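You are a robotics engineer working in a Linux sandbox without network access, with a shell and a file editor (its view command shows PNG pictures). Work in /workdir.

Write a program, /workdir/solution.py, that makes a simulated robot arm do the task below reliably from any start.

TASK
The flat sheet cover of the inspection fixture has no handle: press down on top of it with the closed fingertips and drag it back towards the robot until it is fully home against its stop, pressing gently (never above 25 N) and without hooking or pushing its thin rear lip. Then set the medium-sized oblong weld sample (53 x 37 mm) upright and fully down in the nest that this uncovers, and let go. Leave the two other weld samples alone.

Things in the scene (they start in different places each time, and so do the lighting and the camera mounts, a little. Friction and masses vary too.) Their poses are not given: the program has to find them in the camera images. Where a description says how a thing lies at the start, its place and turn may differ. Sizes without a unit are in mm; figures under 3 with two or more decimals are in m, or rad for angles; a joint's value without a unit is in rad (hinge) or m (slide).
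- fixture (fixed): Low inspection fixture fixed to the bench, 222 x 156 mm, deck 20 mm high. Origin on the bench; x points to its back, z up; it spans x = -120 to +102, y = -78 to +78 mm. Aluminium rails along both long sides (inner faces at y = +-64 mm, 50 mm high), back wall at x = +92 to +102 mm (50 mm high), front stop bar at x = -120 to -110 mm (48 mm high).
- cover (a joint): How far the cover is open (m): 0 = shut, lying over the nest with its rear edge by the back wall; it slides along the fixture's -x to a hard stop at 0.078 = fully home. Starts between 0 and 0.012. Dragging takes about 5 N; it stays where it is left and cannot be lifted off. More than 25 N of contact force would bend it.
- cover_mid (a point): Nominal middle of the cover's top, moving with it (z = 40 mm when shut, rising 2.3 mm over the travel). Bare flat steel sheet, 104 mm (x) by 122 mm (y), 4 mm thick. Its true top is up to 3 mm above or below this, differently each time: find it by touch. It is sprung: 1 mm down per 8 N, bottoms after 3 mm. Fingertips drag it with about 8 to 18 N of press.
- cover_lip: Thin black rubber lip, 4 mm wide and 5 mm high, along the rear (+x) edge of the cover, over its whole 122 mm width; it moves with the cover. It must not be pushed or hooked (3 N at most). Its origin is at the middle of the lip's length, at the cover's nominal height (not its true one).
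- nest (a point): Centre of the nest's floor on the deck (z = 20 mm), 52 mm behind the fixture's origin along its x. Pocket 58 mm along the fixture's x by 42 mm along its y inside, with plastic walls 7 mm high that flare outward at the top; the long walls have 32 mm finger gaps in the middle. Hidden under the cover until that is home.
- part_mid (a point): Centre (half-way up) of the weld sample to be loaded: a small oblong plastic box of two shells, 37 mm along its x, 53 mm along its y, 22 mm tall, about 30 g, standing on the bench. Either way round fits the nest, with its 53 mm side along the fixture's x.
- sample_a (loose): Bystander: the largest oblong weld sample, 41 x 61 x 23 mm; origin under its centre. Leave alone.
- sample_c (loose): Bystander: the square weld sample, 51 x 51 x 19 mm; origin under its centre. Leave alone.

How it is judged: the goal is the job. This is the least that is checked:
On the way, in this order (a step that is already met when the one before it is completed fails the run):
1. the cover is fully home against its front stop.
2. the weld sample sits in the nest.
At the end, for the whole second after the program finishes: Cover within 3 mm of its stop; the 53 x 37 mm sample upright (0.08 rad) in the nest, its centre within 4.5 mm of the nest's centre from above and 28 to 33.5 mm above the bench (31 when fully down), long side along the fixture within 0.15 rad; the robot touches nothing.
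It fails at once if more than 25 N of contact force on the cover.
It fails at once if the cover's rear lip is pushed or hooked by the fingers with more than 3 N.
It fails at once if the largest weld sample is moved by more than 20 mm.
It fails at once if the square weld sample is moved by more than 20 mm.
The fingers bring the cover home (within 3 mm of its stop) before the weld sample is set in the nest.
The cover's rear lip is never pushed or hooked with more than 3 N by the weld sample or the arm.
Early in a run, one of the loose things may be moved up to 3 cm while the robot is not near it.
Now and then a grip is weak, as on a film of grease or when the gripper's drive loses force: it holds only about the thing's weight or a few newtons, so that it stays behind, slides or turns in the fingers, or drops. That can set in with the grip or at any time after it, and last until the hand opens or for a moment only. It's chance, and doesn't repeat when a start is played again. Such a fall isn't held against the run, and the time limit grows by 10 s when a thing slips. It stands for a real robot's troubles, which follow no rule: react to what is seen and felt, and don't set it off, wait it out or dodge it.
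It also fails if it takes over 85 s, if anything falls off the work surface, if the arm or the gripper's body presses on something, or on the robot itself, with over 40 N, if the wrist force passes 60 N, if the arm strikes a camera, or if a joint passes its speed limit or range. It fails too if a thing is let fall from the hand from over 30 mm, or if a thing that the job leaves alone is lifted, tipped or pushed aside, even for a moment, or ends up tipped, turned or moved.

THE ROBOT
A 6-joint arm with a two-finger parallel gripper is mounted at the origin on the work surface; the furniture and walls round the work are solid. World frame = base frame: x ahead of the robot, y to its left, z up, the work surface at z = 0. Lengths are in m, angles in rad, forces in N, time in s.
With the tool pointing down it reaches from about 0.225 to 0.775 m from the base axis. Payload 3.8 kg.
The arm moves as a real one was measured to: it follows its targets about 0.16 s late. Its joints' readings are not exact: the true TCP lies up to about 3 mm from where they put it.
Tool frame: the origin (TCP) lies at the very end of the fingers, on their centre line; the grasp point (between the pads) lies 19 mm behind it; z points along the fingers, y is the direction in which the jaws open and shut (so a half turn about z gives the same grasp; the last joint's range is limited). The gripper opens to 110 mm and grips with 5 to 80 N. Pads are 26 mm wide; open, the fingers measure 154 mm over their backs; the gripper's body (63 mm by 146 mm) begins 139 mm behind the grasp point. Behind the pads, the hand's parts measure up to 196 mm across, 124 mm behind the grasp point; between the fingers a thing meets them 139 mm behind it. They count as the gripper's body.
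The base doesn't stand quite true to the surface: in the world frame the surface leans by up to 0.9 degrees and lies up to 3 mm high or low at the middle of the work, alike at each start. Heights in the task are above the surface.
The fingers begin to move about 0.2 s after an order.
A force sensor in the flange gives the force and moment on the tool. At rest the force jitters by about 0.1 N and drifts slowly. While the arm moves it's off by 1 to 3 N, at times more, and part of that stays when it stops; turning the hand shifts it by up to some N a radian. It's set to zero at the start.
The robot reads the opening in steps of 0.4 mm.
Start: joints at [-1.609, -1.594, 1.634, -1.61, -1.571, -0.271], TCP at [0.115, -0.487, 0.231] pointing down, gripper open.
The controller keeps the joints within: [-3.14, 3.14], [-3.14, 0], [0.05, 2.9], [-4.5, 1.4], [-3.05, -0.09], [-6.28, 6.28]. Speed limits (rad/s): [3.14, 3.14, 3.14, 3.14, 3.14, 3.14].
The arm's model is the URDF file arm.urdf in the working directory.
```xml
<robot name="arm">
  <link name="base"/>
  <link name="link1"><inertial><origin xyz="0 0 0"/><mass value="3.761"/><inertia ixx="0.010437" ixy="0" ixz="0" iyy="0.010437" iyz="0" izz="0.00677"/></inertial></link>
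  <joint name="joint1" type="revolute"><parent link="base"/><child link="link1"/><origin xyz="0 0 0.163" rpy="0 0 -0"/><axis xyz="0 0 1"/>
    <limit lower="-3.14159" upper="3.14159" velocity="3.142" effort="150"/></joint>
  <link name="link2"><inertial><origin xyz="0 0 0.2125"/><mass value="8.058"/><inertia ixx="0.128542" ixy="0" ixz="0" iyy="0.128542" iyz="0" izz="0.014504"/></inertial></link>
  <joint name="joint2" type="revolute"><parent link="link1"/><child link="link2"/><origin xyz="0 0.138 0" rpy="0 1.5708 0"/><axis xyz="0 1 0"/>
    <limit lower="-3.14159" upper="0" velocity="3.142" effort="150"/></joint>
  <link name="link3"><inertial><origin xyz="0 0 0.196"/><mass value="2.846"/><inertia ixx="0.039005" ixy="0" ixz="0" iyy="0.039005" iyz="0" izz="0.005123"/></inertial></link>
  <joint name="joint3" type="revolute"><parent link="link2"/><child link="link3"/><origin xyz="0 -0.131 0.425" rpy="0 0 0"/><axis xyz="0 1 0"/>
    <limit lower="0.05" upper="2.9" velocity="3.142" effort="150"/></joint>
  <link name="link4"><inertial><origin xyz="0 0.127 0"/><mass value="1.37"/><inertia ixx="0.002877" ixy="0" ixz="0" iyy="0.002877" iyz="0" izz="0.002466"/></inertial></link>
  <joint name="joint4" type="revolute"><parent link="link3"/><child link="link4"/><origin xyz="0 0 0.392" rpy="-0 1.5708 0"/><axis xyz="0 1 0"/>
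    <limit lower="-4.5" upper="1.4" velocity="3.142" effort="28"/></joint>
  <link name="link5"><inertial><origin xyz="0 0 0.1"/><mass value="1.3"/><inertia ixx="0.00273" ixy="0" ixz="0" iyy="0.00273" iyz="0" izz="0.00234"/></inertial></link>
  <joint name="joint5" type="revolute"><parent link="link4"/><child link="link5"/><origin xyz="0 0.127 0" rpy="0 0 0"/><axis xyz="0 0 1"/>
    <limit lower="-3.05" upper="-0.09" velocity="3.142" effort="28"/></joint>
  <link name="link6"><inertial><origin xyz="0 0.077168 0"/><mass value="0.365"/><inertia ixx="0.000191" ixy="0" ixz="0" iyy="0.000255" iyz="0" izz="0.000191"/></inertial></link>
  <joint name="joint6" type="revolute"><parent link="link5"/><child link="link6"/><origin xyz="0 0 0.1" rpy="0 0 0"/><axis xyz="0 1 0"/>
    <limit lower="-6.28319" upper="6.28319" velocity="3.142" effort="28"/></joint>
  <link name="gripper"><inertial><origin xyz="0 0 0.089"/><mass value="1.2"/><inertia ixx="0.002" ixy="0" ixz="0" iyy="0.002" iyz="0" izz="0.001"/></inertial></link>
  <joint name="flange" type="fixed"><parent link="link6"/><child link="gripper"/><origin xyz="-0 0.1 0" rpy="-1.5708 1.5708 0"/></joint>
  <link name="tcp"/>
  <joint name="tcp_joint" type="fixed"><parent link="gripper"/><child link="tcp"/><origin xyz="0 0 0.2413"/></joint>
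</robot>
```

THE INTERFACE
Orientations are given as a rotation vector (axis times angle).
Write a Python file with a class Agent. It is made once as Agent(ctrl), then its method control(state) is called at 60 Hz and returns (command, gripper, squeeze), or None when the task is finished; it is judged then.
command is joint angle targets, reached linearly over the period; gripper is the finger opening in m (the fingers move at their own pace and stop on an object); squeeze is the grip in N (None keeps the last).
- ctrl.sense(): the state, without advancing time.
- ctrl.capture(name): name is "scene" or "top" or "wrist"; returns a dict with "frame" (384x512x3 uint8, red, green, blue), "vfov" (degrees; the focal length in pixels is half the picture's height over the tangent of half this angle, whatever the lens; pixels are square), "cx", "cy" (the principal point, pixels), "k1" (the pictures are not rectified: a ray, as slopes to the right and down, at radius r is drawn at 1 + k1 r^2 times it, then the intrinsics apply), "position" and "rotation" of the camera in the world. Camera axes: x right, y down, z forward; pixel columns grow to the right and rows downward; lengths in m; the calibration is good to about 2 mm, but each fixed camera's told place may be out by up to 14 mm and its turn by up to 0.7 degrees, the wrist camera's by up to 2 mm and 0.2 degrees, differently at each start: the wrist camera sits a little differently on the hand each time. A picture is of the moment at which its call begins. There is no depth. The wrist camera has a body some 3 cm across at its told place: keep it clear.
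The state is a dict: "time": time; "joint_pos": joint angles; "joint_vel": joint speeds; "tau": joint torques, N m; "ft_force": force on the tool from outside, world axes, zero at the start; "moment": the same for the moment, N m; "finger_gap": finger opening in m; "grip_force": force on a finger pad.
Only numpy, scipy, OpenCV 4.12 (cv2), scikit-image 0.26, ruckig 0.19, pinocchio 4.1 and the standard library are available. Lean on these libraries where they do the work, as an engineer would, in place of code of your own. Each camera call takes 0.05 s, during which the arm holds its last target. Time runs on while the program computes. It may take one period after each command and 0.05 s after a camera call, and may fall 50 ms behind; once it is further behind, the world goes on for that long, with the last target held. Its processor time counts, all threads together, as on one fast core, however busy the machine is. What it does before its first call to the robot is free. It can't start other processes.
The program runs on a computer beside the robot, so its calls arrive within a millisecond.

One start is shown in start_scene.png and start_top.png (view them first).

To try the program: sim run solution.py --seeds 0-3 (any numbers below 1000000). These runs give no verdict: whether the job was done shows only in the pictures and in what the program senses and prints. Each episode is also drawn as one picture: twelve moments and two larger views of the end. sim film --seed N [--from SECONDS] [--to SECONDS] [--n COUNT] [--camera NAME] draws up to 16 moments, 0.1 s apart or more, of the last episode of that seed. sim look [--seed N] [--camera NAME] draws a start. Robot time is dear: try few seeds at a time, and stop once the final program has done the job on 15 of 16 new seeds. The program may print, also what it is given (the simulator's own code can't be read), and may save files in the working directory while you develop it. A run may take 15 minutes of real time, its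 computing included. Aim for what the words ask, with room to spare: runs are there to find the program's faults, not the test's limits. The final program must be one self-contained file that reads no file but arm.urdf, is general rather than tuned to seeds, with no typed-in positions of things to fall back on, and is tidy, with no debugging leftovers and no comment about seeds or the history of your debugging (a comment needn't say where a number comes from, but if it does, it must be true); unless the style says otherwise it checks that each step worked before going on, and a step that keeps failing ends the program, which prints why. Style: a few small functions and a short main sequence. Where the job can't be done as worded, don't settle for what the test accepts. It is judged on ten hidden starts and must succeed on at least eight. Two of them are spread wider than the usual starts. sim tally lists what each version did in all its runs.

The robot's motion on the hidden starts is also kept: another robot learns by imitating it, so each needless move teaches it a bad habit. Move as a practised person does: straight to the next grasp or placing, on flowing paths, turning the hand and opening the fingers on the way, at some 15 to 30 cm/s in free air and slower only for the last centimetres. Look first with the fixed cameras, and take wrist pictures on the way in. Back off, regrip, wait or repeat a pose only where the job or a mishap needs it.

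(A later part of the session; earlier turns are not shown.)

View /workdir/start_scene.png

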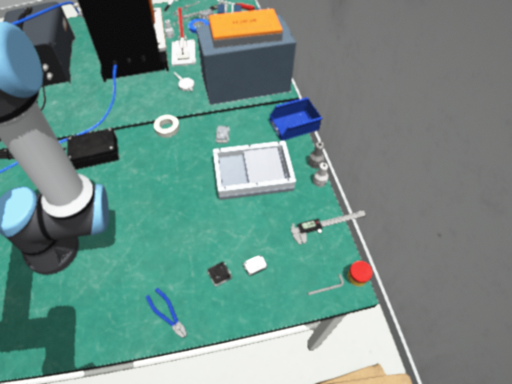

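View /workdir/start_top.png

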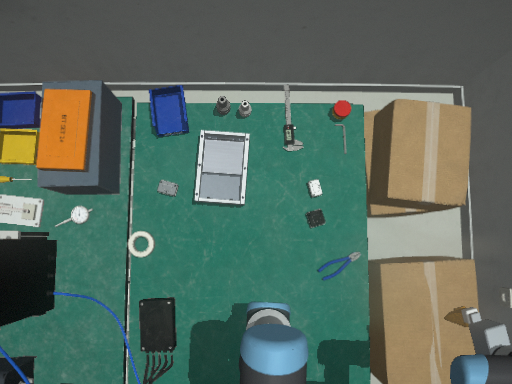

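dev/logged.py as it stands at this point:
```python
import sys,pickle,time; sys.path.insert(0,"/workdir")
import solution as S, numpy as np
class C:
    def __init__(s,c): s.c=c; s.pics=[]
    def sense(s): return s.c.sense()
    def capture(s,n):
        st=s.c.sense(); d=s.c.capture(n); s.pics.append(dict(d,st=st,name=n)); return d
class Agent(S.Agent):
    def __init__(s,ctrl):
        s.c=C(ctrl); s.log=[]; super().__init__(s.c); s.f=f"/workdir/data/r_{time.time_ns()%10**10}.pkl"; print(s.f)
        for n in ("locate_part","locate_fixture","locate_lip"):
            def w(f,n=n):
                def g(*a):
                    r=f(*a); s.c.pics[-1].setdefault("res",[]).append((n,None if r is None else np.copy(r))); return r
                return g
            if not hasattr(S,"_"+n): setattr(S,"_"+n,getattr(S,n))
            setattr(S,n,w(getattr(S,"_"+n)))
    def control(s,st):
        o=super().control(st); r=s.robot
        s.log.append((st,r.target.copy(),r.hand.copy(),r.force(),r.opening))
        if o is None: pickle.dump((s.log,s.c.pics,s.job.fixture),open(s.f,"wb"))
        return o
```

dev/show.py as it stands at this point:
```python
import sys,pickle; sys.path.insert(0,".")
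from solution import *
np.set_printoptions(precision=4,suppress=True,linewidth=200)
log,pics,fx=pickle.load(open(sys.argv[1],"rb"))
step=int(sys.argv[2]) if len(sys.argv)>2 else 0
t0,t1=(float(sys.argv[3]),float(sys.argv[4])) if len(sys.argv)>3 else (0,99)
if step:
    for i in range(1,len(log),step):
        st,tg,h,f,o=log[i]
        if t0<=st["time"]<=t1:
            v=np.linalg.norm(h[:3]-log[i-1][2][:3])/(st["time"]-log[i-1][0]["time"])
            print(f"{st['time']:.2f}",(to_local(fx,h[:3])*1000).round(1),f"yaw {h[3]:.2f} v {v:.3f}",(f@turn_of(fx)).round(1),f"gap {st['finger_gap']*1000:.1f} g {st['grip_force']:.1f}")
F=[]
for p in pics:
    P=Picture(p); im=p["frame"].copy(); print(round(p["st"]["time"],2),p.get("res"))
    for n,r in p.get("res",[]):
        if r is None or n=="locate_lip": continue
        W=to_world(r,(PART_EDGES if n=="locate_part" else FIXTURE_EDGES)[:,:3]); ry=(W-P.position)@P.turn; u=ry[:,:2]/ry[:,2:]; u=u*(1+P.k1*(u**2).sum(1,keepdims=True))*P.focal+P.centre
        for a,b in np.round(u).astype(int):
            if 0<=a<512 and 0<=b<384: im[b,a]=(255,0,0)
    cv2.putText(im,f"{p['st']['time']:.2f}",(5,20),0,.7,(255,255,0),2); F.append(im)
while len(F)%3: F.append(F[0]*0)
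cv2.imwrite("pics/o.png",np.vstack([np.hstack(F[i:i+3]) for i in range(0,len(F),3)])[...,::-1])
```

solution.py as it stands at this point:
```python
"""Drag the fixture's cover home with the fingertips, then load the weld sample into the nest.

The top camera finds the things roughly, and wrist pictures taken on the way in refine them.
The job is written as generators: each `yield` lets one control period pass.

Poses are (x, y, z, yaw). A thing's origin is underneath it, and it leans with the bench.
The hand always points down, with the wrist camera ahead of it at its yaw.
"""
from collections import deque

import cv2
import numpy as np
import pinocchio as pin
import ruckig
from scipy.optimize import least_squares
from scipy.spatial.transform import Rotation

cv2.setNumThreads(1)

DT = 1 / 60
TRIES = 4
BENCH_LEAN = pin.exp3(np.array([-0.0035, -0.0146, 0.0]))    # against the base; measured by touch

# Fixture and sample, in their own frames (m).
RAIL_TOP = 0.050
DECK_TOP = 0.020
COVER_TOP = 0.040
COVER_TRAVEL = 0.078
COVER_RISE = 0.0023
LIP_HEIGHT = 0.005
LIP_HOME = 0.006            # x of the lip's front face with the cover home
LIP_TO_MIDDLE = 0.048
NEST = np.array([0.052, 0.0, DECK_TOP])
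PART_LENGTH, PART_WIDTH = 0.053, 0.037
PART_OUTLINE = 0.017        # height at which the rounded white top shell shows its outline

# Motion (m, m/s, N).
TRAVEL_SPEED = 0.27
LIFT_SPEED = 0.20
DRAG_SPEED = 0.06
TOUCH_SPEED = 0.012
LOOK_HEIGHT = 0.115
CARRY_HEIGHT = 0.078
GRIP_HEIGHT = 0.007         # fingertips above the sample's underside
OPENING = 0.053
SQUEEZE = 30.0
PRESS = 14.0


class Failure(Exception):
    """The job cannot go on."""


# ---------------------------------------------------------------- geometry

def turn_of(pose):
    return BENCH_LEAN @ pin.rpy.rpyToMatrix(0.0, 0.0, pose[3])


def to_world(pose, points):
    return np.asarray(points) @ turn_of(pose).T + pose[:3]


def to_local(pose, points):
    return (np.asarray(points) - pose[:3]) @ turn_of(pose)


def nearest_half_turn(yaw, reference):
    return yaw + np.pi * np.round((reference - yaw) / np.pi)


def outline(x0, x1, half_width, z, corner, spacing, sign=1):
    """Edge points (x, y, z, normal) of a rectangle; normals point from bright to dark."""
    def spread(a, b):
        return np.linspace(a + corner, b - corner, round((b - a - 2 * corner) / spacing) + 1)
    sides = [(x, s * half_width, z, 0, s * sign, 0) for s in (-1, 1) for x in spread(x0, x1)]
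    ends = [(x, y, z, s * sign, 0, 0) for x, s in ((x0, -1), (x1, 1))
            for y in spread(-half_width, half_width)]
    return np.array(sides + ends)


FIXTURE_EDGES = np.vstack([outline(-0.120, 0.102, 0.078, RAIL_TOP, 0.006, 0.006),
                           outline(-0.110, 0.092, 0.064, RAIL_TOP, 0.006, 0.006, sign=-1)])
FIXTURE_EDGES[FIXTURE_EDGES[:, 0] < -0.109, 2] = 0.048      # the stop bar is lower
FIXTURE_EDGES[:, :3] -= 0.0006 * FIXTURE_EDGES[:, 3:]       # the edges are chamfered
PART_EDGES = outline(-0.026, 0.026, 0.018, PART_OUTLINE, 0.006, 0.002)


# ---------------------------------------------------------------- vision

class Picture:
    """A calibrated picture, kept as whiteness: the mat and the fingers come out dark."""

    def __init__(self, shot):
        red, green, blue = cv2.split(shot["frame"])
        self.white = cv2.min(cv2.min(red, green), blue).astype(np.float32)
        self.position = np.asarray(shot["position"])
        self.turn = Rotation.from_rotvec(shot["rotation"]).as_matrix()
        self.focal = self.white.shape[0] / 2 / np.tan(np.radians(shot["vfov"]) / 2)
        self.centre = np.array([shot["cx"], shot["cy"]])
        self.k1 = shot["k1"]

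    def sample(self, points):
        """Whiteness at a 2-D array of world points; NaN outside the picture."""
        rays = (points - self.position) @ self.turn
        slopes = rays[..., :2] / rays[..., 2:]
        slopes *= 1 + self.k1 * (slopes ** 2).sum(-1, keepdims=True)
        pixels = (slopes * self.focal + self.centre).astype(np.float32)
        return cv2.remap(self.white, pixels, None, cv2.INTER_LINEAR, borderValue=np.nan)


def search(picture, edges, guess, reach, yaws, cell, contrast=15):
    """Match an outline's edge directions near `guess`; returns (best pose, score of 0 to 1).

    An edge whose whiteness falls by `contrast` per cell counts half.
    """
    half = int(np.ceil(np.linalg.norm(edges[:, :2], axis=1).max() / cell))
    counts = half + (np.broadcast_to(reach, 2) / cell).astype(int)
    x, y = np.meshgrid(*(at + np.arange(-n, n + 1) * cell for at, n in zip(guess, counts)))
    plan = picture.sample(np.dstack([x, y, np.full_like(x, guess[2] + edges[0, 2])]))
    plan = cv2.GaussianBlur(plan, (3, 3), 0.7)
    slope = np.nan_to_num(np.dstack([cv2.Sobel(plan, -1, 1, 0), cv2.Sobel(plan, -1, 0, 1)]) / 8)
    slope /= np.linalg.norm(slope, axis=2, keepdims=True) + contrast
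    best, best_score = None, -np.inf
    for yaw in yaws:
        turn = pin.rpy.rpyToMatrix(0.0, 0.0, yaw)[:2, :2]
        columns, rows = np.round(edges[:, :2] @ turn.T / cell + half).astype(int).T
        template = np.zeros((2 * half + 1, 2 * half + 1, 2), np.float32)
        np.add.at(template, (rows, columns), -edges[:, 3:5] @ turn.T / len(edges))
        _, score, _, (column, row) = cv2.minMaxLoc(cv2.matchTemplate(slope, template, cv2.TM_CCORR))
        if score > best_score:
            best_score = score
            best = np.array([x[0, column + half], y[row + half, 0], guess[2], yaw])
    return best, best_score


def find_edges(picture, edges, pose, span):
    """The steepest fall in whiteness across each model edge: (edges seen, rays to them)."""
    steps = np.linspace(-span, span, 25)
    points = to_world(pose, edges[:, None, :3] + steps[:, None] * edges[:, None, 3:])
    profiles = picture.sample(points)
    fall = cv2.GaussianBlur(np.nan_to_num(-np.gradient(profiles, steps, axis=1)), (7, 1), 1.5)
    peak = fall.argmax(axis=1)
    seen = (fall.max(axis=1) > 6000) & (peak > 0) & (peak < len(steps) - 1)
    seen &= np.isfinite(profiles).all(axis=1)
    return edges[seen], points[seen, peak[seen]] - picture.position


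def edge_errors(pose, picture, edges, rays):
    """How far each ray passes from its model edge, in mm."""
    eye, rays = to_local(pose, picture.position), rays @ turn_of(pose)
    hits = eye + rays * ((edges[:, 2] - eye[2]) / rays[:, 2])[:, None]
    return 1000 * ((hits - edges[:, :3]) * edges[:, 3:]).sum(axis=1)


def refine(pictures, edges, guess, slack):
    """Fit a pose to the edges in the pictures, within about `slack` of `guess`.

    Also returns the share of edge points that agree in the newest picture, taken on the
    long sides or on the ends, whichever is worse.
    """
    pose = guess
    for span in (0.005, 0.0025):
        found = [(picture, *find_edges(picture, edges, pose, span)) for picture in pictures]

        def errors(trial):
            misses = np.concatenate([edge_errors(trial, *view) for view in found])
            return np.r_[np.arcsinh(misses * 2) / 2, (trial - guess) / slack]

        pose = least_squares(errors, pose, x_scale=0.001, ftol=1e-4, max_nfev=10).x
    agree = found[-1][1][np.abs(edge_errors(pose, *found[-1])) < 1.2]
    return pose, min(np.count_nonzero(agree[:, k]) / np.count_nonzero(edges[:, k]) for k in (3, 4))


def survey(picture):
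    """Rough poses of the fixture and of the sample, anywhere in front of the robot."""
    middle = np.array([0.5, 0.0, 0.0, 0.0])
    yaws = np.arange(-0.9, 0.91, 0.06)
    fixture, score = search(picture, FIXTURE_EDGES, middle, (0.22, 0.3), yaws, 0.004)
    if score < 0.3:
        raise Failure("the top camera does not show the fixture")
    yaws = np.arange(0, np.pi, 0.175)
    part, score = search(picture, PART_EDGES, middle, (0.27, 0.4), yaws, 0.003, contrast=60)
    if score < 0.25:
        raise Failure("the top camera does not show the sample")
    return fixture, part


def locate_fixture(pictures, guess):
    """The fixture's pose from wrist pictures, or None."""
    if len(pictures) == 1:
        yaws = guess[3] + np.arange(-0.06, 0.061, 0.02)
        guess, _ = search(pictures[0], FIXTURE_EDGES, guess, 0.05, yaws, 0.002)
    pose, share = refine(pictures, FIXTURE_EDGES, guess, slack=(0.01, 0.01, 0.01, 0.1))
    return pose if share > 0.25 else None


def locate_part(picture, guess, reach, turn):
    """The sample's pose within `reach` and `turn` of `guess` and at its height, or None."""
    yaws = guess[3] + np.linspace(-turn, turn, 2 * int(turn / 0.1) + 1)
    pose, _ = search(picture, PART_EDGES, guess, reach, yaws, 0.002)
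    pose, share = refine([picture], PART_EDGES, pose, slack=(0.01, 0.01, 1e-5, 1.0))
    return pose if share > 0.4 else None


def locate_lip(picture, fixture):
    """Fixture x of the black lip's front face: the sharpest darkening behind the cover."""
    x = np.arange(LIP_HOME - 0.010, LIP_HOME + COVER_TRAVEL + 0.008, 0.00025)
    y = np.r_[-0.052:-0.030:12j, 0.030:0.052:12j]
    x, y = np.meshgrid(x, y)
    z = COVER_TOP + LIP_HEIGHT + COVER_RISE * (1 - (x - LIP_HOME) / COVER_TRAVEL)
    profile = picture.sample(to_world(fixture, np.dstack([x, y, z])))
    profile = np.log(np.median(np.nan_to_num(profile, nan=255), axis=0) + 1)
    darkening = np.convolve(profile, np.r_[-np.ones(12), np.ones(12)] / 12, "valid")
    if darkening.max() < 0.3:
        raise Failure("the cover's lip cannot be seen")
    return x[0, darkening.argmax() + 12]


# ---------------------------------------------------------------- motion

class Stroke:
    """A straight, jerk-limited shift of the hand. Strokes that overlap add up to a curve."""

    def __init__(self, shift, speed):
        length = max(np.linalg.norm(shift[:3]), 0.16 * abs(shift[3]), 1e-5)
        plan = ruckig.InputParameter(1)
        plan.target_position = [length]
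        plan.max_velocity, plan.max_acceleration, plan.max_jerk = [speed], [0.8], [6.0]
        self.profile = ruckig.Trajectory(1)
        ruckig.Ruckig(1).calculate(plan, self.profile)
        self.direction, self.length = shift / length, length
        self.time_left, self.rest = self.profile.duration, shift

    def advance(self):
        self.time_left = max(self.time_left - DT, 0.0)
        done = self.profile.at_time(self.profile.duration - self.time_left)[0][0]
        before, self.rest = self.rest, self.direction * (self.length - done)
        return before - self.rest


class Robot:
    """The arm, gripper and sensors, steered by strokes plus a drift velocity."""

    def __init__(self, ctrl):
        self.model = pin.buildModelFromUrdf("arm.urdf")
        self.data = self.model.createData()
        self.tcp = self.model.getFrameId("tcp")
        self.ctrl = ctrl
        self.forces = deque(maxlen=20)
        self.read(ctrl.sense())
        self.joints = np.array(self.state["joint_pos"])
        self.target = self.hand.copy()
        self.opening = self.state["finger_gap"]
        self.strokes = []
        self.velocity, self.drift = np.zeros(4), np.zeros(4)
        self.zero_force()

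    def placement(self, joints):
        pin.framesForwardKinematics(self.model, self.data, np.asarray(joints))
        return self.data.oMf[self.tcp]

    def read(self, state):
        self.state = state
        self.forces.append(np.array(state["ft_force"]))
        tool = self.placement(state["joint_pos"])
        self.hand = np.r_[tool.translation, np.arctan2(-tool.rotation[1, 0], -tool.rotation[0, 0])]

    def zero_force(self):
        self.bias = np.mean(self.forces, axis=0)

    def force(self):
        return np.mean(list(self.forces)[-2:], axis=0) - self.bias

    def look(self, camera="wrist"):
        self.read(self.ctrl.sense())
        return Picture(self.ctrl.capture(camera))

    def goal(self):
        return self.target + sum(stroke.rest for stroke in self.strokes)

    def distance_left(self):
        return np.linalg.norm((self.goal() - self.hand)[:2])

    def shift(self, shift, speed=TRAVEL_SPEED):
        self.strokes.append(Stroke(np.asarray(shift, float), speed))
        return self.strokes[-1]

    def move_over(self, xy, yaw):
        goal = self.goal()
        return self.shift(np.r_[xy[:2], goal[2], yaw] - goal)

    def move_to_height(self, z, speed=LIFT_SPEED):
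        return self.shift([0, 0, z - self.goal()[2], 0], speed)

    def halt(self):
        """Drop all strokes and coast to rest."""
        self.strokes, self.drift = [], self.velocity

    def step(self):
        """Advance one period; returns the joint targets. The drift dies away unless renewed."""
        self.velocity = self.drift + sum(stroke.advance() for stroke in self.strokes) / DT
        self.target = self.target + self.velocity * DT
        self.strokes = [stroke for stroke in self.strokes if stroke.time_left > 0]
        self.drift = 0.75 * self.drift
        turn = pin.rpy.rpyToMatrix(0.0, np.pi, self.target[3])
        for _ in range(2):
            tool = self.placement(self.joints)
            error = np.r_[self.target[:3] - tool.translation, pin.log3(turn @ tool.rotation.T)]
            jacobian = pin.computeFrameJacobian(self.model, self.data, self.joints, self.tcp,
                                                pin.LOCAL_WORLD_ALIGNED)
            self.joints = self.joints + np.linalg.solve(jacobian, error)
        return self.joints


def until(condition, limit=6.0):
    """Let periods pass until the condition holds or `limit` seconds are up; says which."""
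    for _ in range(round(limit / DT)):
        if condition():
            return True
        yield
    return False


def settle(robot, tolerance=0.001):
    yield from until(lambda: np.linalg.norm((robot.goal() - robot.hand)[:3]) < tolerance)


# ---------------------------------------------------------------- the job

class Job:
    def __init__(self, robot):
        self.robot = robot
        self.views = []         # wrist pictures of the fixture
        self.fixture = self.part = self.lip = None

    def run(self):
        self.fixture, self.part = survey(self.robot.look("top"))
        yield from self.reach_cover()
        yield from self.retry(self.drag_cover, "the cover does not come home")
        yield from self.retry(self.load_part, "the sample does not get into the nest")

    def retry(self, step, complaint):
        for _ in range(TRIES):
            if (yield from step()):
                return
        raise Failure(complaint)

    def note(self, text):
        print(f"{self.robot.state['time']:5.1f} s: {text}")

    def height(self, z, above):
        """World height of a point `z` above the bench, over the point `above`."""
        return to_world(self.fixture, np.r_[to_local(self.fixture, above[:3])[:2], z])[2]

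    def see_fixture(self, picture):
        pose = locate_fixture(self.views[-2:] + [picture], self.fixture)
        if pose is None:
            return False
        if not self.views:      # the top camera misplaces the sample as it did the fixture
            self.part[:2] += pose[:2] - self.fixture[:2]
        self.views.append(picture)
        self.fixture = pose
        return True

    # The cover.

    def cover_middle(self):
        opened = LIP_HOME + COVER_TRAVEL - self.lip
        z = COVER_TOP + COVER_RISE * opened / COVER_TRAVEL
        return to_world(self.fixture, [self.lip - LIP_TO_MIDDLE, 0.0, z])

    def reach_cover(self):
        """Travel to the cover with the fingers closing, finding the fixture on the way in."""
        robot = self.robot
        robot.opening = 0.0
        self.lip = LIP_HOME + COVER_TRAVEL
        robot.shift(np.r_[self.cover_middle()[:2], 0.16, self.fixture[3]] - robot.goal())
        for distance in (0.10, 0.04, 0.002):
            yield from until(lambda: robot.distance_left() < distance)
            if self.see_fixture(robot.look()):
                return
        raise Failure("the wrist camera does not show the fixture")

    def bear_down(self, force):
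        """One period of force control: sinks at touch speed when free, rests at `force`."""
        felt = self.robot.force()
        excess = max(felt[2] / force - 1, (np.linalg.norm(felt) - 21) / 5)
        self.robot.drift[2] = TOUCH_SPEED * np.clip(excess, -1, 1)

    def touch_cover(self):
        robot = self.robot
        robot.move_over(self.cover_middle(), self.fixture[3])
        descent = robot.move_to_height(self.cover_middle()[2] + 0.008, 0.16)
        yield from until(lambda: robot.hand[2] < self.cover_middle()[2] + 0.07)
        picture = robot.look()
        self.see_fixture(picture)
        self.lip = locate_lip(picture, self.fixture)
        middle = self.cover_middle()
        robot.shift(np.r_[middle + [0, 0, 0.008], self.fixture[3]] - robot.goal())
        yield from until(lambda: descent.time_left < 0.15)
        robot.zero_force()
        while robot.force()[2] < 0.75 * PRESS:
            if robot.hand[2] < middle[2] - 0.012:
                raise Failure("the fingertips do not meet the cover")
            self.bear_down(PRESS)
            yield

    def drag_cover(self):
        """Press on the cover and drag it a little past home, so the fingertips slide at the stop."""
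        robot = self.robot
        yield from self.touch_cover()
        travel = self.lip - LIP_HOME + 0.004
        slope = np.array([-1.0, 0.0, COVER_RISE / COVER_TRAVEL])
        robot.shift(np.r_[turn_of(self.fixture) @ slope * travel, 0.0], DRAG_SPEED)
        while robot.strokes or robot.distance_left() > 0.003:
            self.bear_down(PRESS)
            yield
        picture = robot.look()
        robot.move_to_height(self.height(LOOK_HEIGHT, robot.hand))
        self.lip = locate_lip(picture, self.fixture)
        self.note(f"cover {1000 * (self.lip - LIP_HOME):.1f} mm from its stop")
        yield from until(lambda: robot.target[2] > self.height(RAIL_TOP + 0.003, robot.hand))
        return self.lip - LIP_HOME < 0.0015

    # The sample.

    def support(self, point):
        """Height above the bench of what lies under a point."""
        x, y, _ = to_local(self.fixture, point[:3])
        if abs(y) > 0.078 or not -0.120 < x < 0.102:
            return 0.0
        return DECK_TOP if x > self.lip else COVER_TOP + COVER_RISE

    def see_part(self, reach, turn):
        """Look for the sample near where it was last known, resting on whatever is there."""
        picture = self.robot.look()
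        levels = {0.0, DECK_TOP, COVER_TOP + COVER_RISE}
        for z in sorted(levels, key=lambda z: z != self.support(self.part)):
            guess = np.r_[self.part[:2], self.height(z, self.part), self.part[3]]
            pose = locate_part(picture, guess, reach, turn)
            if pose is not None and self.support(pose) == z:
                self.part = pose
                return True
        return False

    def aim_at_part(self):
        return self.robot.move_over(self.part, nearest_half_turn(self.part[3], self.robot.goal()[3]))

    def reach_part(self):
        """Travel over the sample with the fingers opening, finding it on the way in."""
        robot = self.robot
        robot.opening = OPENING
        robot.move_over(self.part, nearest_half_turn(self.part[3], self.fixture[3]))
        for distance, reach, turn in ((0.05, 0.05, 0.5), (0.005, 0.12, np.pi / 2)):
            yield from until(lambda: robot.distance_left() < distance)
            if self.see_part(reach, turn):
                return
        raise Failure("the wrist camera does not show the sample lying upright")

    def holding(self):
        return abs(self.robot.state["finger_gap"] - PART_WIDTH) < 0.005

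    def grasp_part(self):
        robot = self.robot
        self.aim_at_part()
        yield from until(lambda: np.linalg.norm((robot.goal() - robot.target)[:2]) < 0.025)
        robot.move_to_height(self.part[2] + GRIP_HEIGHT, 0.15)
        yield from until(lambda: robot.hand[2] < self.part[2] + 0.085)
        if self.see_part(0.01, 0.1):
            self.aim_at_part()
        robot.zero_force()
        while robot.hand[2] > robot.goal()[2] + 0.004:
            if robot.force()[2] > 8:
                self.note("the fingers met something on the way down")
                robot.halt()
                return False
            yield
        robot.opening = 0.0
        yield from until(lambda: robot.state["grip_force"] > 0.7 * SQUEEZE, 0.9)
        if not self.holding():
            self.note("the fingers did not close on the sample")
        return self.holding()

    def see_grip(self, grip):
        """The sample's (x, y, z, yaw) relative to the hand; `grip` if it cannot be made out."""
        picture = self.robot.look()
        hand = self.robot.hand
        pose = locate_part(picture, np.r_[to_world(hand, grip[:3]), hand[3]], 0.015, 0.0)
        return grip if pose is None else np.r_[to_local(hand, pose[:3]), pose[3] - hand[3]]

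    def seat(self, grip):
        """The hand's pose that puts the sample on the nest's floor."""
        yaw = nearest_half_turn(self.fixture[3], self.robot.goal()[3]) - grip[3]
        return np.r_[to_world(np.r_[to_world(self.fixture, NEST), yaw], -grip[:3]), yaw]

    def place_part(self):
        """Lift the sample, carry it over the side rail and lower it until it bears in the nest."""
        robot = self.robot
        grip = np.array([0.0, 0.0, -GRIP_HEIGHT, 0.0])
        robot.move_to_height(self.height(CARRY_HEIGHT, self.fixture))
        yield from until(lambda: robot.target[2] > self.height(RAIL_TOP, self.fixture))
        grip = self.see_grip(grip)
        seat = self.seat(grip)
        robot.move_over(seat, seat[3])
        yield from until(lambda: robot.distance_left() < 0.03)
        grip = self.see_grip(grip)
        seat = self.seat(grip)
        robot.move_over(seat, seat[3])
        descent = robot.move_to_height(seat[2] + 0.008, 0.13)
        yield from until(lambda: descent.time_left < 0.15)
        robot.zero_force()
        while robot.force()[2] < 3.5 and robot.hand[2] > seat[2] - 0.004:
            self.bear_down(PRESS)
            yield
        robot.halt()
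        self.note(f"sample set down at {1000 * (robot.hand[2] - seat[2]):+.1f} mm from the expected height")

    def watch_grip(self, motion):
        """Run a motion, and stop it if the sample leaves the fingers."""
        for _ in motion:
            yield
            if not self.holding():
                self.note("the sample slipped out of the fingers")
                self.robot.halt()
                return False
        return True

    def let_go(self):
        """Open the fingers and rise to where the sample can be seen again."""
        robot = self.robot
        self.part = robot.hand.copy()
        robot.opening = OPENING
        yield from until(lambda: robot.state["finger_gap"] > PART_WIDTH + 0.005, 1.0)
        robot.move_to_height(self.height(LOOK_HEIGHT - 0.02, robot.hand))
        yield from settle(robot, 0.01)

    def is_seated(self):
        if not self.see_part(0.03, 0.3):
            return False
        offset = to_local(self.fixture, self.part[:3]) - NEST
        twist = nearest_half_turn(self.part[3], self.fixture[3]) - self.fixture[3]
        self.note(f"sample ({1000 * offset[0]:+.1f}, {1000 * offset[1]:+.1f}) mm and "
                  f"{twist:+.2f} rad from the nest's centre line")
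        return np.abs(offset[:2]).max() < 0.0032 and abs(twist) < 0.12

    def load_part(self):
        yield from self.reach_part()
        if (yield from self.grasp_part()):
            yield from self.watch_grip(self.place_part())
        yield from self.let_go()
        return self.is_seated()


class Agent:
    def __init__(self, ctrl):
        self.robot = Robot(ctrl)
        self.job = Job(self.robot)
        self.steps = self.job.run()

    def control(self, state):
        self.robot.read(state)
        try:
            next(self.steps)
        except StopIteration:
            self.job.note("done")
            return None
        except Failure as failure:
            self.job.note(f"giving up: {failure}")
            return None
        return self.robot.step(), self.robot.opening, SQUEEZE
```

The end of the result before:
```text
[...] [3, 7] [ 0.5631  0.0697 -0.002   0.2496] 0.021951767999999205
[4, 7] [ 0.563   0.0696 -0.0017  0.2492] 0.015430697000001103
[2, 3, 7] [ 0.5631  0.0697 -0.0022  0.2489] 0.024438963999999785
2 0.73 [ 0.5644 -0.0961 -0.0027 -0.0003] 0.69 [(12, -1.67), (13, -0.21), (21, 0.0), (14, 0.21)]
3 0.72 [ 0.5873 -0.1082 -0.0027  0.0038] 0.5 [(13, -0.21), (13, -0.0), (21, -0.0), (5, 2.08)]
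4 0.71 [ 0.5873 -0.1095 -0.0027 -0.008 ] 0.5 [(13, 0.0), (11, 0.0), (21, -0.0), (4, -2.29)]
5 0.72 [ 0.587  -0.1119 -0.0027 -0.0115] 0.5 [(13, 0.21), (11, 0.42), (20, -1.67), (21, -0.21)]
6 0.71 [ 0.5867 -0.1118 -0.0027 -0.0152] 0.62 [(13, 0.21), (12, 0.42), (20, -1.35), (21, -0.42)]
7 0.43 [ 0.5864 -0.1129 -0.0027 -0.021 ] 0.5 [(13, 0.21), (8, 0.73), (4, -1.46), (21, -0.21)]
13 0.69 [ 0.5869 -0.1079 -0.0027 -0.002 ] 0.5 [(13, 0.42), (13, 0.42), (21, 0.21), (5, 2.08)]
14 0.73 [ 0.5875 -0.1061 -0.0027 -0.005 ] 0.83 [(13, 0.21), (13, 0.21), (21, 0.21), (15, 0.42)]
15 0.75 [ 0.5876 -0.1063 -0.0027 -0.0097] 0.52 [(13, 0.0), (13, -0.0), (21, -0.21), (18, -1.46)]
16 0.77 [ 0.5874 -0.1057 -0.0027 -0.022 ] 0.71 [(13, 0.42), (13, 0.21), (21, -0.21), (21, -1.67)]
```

```bash
cd /workdir; cat > dev/ed.py <<'E'
s=open("/workdir/solution.py").read()
def R(a,b):
    global s
    assert s.count(a)==1,(a,s.count(a)); s=s.replace(a,b); open("/workdir/solution.py","w").write(s)
E
PYTHONPATH=dev python3 - <<'E'
from ed import R
R('''    Also returns the share of edge points that agree in the newest picture, taken on the
    long sides or on the ends, whichever is worse.
''','''    Also returns the share of edge points seen in the newest picture, by the way they face:
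    [[-x, +x], [-y, +y]].
''')
R('''    agree = found[-1][1][np.abs(edge_errors(pose, *found[-1])) < 1.2]
    return pose, min(np.count_nonzero(agree[:, k]) / np.count_nonzero(edges[:, k]) for k in (3, 4))
''','''    seen = found[-1][1]
    return pose, np.array([[np.sum(seen[:, axis] == way) / np.sum(edges[:, axis] == way)
                            for way in (-1, 1)] for axis in (3, 4)])
''')
R("return pose if share > 0.25 else None","return pose if share.min() > 0.25 else None")
R("return pose if share > 0.4 else None","return pose if share.min() > 0.3 else None")
R("grip = np.array([0.0, 0.0, -GRIP_HEIGHT, 0.0])","grip = np.array([0.0, 0.0, self.part[2] - robot.hand[2], 0.0])")
R("GRIP_HEIGHT = 0.007 ","GRIP_HEIGHT = 0.008 ")
E
sim run dev/logged.py --seeds 0 | tee out.txt; python3 dev/show.py $(grep -o '/workdir/data/r_.*pkl' out.txt) 6
```

View /workdir/pics/o.png

```text
seed 0: ran (15.22 s, 0.12 s of it while the program computed)
  peaks (forces smoothed over 0.04 s; joint_speed as a share of its limit): {'wrist_N': 15.54, 'joint_speed': 0.21}
  printed:
    /workdir/data/r_2988911107.pkl
      6.6 s: cover 1.5 mm from its stop
      9.0 s: cover 1.5 mm from its stop
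     11.3 s: cover 1.5 mm from its stop
     13.6 s: cover 1.5 mm from its stop
     13.9 s: giving up: the cover does not come home
seed 0 drawn, picture: /workdir/pics/film_15_0.png
1 run
0.18 [-312.3 -661.4  236.9] yaw -1.34 v 0.000 [ 0.   0.1 -0. ] gap 110.5 g 0.0
0.28 [-312.3 -661.3  236.9] yaw -1.34 v 0.003 [ 0.1 -0.3  0. ] gap 110.5 g 0.0
0.38 [-311.7 -660.3  236.8] yaw -1.34 v 0.025 [-0.7 -0.7  0.2] gap 109.0 g 0.0
0.48 [-309.1 -655.5  236.1] yaw -1.33 v 0.081 [-1.  -1.2 -0.5] gap 78.2 g 0.0
0.58 [-303.2 -644.7  234.9] yaw -1.31 v 0.156 [-1.8 -1.  -1. ] gap 37.7 g 0.0
0.68 [-293.9 -627.8  232.9] yaw -1.29 v 0.223 [-2.  -0.7  0. ] gap 5.8 g 0.0
0.78 [-282.2 -606.6  230.6] yaw -1.25 v 0.255 [-2.4 -0.7  0.8] gap 0.8 g 0.0
0.88 [-269.7 -583.7  227.9] yaw -1.22 v 0.268 [-1.7 -1.1 -0.5] gap 0.4 g 0.0
0.98 [-257.  -560.3  225.2] yaw -1.18 v 0.271 [-2.  -1.  -0.9] gap 0.4 g 0.0
1.08 [-244.2 -536.8  222.5] yaw -1.14 v 0.273 [-2.3  0.3  0.1] gap 0.4 g 0.0
1.18 [-231.4 -513.2  219.7] yaw -1.10 v 0.273 [-1.9 -0.5 -0.4] gap 0.4 g 0.0
1.28 [-218.7 -489.6  217. ] yaw -1.07 v 0.271 [-3.1 -0.7  0. ] gap 0.4 g 0.0
1.38 [-205.9 -466.   214.2] yaw -1.03 v 0.270 [-2.9  0.8 -0.6] gap 0.4 g 0.0
1.48 [-193.1 -442.4  211.4] yaw -0.99 v 0.272 [-2.9 -0.7 -0. ] gap 0.4 g 0.0
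1.58 [-180.4 -418.8  208.7] yaw -0.96 v 0.271 [-3.5 -0.6 -0. ] gap 0.4 g 0.0
1.68 [-167.6 -395.3  205.9] yaw -0.92 v 0.270 [-3.5 -1.3 -0.2] gap 0.4 g 0.0
1.78 [-154.9 -371.6  203.2] yaw -0.88 v 0.269 [-4.7 -0.7 -0.5] gap 0.4 g 0.0
1.88 [-142.1 -348.   200.4] yaw -0.84 v 0.272 [-3.6 -1.4 -0.4] gap 0.4 g 0.0
1.98 [-129.4 -324.5  197.8] yaw -0.81 v 0.270 [-3.6 -1.8 -0.3] gap 0.4 g 0.0
2.08 [-116.6 -300.9  195. ] yaw -0.77 v 0.270 [-4.5 -2.1 -0.4] gap 0.4 g 0.0
2.18 [-103.9 -277.2  192.3] yaw -0.73 v 0.270 [-5.3 -1.9 -0.4] gap 0.4 g 0.0
2.28 [ -91.1 -253.7  189.6] yaw -0.70 v 0.271 [-4.9 -1.3  0.4] gap 0.4 g 0.0
2.38 [ -78.4 -230.   186.9] yaw -0.66 v 0.271 [-5.6 -2.6 -0.7] gap 0.4 g 0.0
2.48 [ -65.6 -206.4  184.1] yaw -0.62 v 0.270 [-5.5 -2.6 -0.3] gap 0.4 g 0.0
2.58 [ -52.9 -182.8  181.4] yaw -0.58 v 0.271 [-5.4 -2.7  0.2] gap 0.4 g 0.0
2.68 [ -40.1 -159.2  178.7] yaw -0.55 v 0.271 [-5.9 -3.  -0.6] gap 0.4 g 0.0
2.78 [ -27.3 -135.5  176. ] yaw -0.51 v 0.272 [-5.3 -2.2 -1.3] gap 0.4 g 0.0
2.88 [ -14.6 -111.9  173.2] yaw -0.47 v 0.270 [-5.7 -4.1  0.2] gap 0.4 g 0.0
2.98 [ -1.8 -88.2 170.5] yaw -0.44 v 0.270 [-6.3 -4.5  0.2] gap 0.4 g 0.0
3.13 [ 14.2 -58.  166.9] yaw -0.39 v 0.192 [-6.5 -4.4 -0.3] gap 0.4 g 0.0
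3.23 [ 23.4 -39.7 164. ] yaw -0.36 v 0.215 [-5.8 -4.8  0.6] gap 0.4 g 0.0
3.33 [ 30.2 -21.8 157.5] yaw -0.32 v 0.195 [-5.7 -4.2  0.8] gap 0.4 g 0.0
3.43 [ 34.3  -8.9 145.8] yaw -0.29 v 0.174 [-7.  -3.8  0.9] gap 0.4 g 0.0
3.53 [ 36.5  -2.3 130.9] yaw -0.28 v 0.161 [-6.3 -3.4 -0.5] gap 0.4 g 0.0
3.63 [ 37.2   0.  115.2] yaw -0.28 v 0.161 [-6.9 -4.9 -0.8] gap 0.4 g 0.0
3.78 [37.   0.8 92.6] yaw -0.27 v 0.125 [-6.6 -5.  -0.7] gap 0.4 g 0.0
3.88 [36.9  0.9 80.9] yaw -0.27 v 0.126 [-6.1 -4.4  0.4] gap 0.4 g 0.0
3.98 [35.3  0.6 67.8] yaw -0.27 v 0.133 [-0.3  0.  -0. ] gap 0.4 g 0.0
4.08 [33.   0.2 56.8] yaw -0.27 v 0.094 [-0.1 -0.3 -0.1] gap 0.4 g 0.0
4.18 [31.9  0.1 50.3] yaw -0.27 v 0.049 [-0.3 -0.3 -0.6] gap 0.4 g 0.0
4.28 [31.7  0.  47.2] yaw -0.27 v 0.022 [ 0.2 -0.2 -0.2] gap 0.4 g 0.0
4.38 [31.6 -0.  45.4] yaw -0.27 v 0.016 [-0.5 -0.3 -0.5] gap 0.4 g 0.0
4.48 [31.6 -0.  44. ] yaw -0.27 v 0.013 [-0.2  0.1 -0.1] gap 0.4 g 0.0
4.58 [31.5 -0.  42.8] yaw -0.27 v 0.013 [ 0.1 -0.1  0.2] gap 0.4 g 0.0
4.68 [31.5  0.  41.6] yaw -0.27 v 0.012 [-0.5 -0.5  0.2] gap 0.4 g 0.0
4.78 [31.6  0.  40.5] yaw -0.27 v 0.009 [-1.  -0.5  3. ] gap 0.4 g 1.7
4.88 [31.7  0.  39.7] yaw -0.27 v 0.006 [-2.4 -0.7  7.4] gap 0.4 g 3.8
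4.98 [31.8  0.  39.1] yaw -0.27 v 0.005 [-3.7 -0.8 10.6] gap 0.4 g 5.4
5.08 [31.8  0.1 38.6] yaw -0.27 v 0.004 [-4.4 -1.1 12.9] gap 0.4 g 6.5
5.18 [31.3  0.1 38.5] yaw -0.27 v 0.008 [-0.7 -1.3 13.3] gap 0.4 g 6.6
5.28 [29.1  0.1 38.9] yaw -0.27 v 0.038 [ 6.8 -0.4 10.9] gap 0.4 g 5.4
5.38 [24.1  0.  38.9] yaw -0.27 v 0.055 [ 6.1  0.2 11.7] gap 0.4 g 5.7
5.48 [18.4  0.1 39. ] yaw -0.27 v 0.057 [ 6.  -0.4 12. ] gap 0.4 g 6.1
5.58 [12.6  0.  39. ] yaw -0.27 v 0.059 [ 5.9 -0.7 13. ] gap 0.4 g 6.5
5.68 [ 6.6  0.  39.1] yaw -0.27 v 0.060 [ 6.7 -0.6 13.8] gap 0.4 g 6.8
5.78 [ 0.7  0.  39.2] yaw -0.27 v 0.061 [ 6.3 -0.8 13.9] gap 0.4 g 6.9
5.88 [-5.3  0.  39.3] yaw -0.27 v 0.063 [ 6.7 -1.1 14.3] gap 0.4 g 7.0
5.98 [-11.3  -0.   39.5] yaw -0.27 v 0.060 [ 6.4 -0.8 14.7] gap 0.4 g 7.1
6.08 [-17.3  -0.   39.7] yaw -0.27 v 0.061 [ 6.1 -0.4 13.8] gap 0.4 g 7.1
6.18 [-23.3  -0.   39.8] yaw -0.27 v 0.062 [ 6.2 -1.2 14.5] gap 0.4 g 7.1
6.28 [-29.2  -0.   40.1] yaw -0.27 v 0.060 [ 5.7 -1.6 13.9] gap 0.4 g 7.1
6.38 [-35.2  -0.1  40.2] yaw -0.27 v 0.060 [ 6.3 -1.6 14.3] gap 0.4 g 7.1
6.48 [-40.3  -0.1  40.4] yaw -0.27 v 0.042 [ 5.1 -1.8 14.4] gap 0.4 g 7.2
6.58 [-42.6   0.   40.6] yaw -0.27 v 0.016 [ 6.8 -0.8 13.5] gap 0.4 g 6.8
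6.73 [-43.7   0.1  40.5] yaw -0.27 v 0.005 [ 7.4 -0.1 13.6] gap 0.4 g 6.8
6.83 [-43.9   0.1  40.8] yaw -0.27 v 0.007 [ 6.5  0.1 12.1] gap 0.4 g 6.2
6.93 [-45.1   0.   42.9] yaw -0.27 v 0.041 [1.1 0.3 1.3] gap 0.4 g 0.8
7.08 [-45.9  -0.   53.3] yaw -0.27 v 0.087 [-0.4  0.1 -1.1] gap 0.4 g 0.0
7.18 [-44.9  -0.1  65.4] yaw -0.27 v 0.140 [-0.6  0.7  0.1] gap 0.4 g 0.0
7.28 [-42.3   0.1  78.1] yaw -0.27 v 0.110 [-0.2  0.2  0.8] gap 0.4 g 0.0
7.38 [-40.3   0.1  83.5] yaw -0.27 v 0.019 [ 0.1 -0.   1.3] gap 0.4 g 0.0
7.48 [-39.8   0.1  79.3] yaw -0.27 v 0.075 [0.1 0.2 1.1] gap 0.4 g 0.0
7.58 [-39.9   0.1  68.8] yaw -0.27 v 0.116 [ 0.2  0.2 -1.1] gap 0.4 g 0.0
7.68 [-40.3  -0.   58.4] yaw -0.27 v 0.087 [-0.7 -0.  -1.6] gap 0.4 g 0.0
7.78 [-40.5  -0.   52.2] yaw -0.27 v 0.043 [-0.1  0.5 -1.5] gap 0.4 g 0.0
7.88 [-40.5  -0.   49.2] yaw -0.27 v 0.022 [-0.  -0.1 -0.5] gap 0.4 g 0.0
7.98 [-40.4  -0.   47.5] yaw -0.27 v 0.014 [-0.3 -0.3 -0.7] gap 0.4 g 0.0
8.08 [-40.4  -0.   46.2] yaw -0.27 v 0.012 [-0.1  0.2 -0.6] gap 0.4 g 0.0
8.18 [-40.5  -0.   44.9] yaw -0.27 v 0.013 [-0.2 -0.  -0.6] gap 0.4 g 0.0
8.28 [-40.5   0.   43.7] yaw -0.27 v 0.012 [-0.4 -0.1 -0.5] gap 0.4 g 0.0
8.38 [-40.4   0.   42.6] yaw -0.27 v 0.010 [-1.2 -0.7  2.9] gap 0.4 g 1.9
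8.48 [-40.3   0.   41.7] yaw -0.27 v 0.007 [-2.6 -0.9  7.5] gap 0.4 g 4.1
8.58 [-40.2   0.1  41.1] yaw -0.27 v 0.006 [-3.8 -0.8 10.9] gap 0.4 g 5.9
8.68 [-40.2   0.1  40.6] yaw -0.27 v 0.001 [-4.7 -1.4 13.2] gap 0.4 g 7.1
8.78 [-40.6   0.1  40.5] yaw -0.27 v 0.006 [-1.  -0.8 13.5] gap 0.4 g 7.1
8.88 [-41.7   0.1  40.9] yaw -0.27 v 0.016 [ 5.8 -0.2 11.1] gap 0.4 g 5.9
9.03 [-43.6   0.1  40.9] yaw -0.27 v 0.008 [ 5.9 -0.8 11.4] gap 0.4 g 6.1
9.13 [-43.9   0.1  40.8] yaw -0.27 v 0.002 [ 6.5 -0.7 11.4] gap 0.4 g 6.2
9.23 [-44.4   0.1  41.6] yaw -0.27 v 0.021 [ 4.4 -0.5  7.2] gap 0.4 g 3.9
9.38 [-45.9  -0.   48.8] yaw -0.27 v 0.062 [ 0.1  0.2 -1.8] gap 0.4 g 0.0
9.48 [-45.6  -0.1  58.3] yaw -0.27 v 0.123 [-0.1 -0.4 -2.1] gap 0.4 g 0.0
9.58 [-43.3   0.   71.4] yaw -0.27 v 0.127 [-0.3 -0.2 -0.4] gap 0.4 g 0.0
9.68 [-40.8   0.1  80.3] yaw -0.27 v 0.056 [ 0.2 -0.8  0.5] gap 0.4 g 0.0
9.78 [-39.9   0.1  80.1] yaw -0.27 v 0.039 [-0.4 -0.4  0.3] gap 0.4 g 0.0
9.88 [-39.9   0.1  71.9] yaw -0.27 v 0.110 [-0.5 -0.5 -0.4] gap 0.4 g 0.0
9.98 [-40.2   0.   61.2] yaw -0.27 v 0.099 [-1.1  0.  -1.9] gap 0.4 g 0.0
10.08 [-40.4  -0.   53.7] yaw -0.27 v 0.058 [-0.1  0.8 -1.6] gap 0.4 g 0.0
10.18 [-40.5   0.   50. ] yaw -0.27 v 0.027 [-0.2  0.6 -1.3] gap 0.4 g 0.0
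10.28 [-40.5  -0.   48. ] yaw -0.27 v 0.016 [-0.1 -0.1 -1.2] gap 0.4 g 0.0
10.38 [-40.5   0.   46.6] yaw -0.27 v 0.014 [-0.4 -0.  -0.8] gap 0.4 g 0.0
10.48 [-40.5  -0.   45.3] yaw -0.27 v 0.013 [-0.   0.7 -0.9] gap 0.4 g 0.0
10.58 [-40.5  -0.   44.1] yaw -0.27 v 0.014 [-0.3  0.2 -0.7] gap 0.4 g 0.0
10.68 [-40.5   0.   42.9] yaw -0.27 v 0.014 [-0.   0.2  1.3] gap 0.4 g 1.1
10.78 [-40.3   0.   42. ] yaw -0.27 v 0.010 [-2.3 -0.3  6. ] gap 0.4 g 3.4
10.88 [-40.3   0.   41.2] yaw -0.27 v 0.009 [-3.7 -0.5 10.3] gap 0.4 g 5.4
10.98 [-40.2   0.1  40.7] yaw -0.27 v 0.004 [-4.5 -0.6 12.6] gap 0.4 g 6.8
11.08 [-40.5   0.1  40.5] yaw -0.27 v 0.009 [-2.4 -0.6 13.2] gap 0.4 g 7.2
11.18 [-41.5   0.1  40.8] yaw -0.27 v 0.014 [ 5.  -0.1 11. ] gap 0.4 g 6.1
11.28 [-43.1   0.1  40.9] yaw -0.27 v 0.014 [ 5.6 -0.2 10.6] gap 0.4 g 6.0
11.43 [-43.8   0.1  40.8] yaw -0.27 v 0.003 [ 6.4  0.1 11.2] gap 0.4 g 6.4
11.53 [-44.2   0.1  41.3] yaw -0.27 v 0.015 [5.2 0.3 8.7] gap 0.4 g 4.9
11.68 [-45.9  -0.   48.2] yaw -0.27 v 0.076 [-0.1 -0.2 -0.8] gap 0.4 g 0.0
11.78 [-45.8  -0.   56.8] yaw -0.27 v 0.111 [-0.1 -0.1 -2.5] gap 0.4 g 0.0
11.88 [-44.2   0.   70.1] yaw -0.27 v 0.139 [-0.9 -0.3 -1.4] gap 0.4 g 0.0
11.98 [-41.4   0.1  81. ] yaw -0.27 v 0.082 [ 0.1 -0.  -0.2] gap 0.4 g 0.0
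12.08 [-40.    0.1  83.1] yaw -0.27 v 0.020 [0.  0.1 0. ] gap 0.4 g 0.0
12.18 [-39.8   0.1  76.1] yaw -0.27 v 0.100 [-0.2  0.2 -0.5] gap 0.4 g 0.0
12.28 [-40.1   0.   64.9] yaw -0.27 v 0.113 [-0.7  0.3 -1.2] gap 0.4 g 0.0
12.38 [-40.4  -0.   55.8] yaw -0.27 v 0.073 [-0.6  0.2 -1.3] gap 0.4 g 0.0
12.48 [-40.5   0.   50.9] yaw -0.27 v 0.036 [-0.1  0.6 -0.8] gap 0.4 g 0.0
12.58 [-40.5  -0.   48.5] yaw -0.27 v 0.019 [-0.1  0.7 -0.8] gap 0.4 g 0.0
12.68 [-40.5  -0.   47. ] yaw -0.27 v 0.014 [-0.3  0.  -0.8] gap 0.4 g 0.0
12.78 [-40.4  -0.   45.7] yaw -0.27 v 0.014 [-0.2  0.6 -0.5] gap 0.4 g 0.0
12.88 [-40.5   0.   44.5] yaw -0.27 v 0.013 [-0.2  0.2 -0.4] gap 0.4 g 0.0
12.98 [-40.5   0.   43.3] yaw -0.27 v 0.011 [ 0.1 -0.2  0.1] gap 0.4 g 0.3
13.08 [-40.4   0.   42.3] yaw -0.27 v 0.010 [-1.   0.   4.7] gap 0.4 g 2.7
13.18 [-40.3   0.   41.5] yaw -0.27 v 0.008 [-3.1 -0.4  9. ] gap 0.4 g 4.8
13.28 [-40.2   0.   40.9] yaw -0.27 v 0.007 [-4.3 -1.2 11.8] gap 0.4 g 6.4
13.38 [-40.3   0.1  40.6] yaw -0.27 v 0.002 [-4.1 -1.2 13.7] gap 0.4 g 7.2
13.48 [-41.1   0.1  40.7] yaw -0.27 v 0.012 [ 2.3 -0.4 12.5] gap 0.4 g 6.5
13.58 [-42.6   0.1  41. ] yaw -0.27 v 0.016 [ 5.7 -0.  10.9] gap 0.4 g 5.8
13.73 [-43.8   0.1  40.8] yaw -0.27 v 0.002 [ 6.7 -0.1 11.2] gap 0.4 g 6.1
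13.83 [-44.1   0.1  41. ] yaw -0.27 v 0.007 [ 6.3 -0.2 10.2] gap 0.4 g 5.6
0.0 None
2.98 [('locate_fixture', array([ 0.5979,  0.0666, -0.0026, -0.2731]))]
3.68 [('locate_fixture', array([ 0.5974,  0.0658, -0.0007, -0.2722])), ('locate_lip', array(0.0795))]
6.62 [('locate_lip', array(0.0075))]
6.93 [('locate_fixture', None), ('locate_lip', array(0.0075))]
8.97 [('locate_lip', array(0.0075))]
9.27 [('locate_fixture', None), ('locate_lip', array(0.0075))]
11.28 [('locate_lip', array(0.0075))]
11.6 [('locate_fixture', None), ('locate_lip', array(0.0075))]
13.62 [('locate_lip', array(0.0075))]
```

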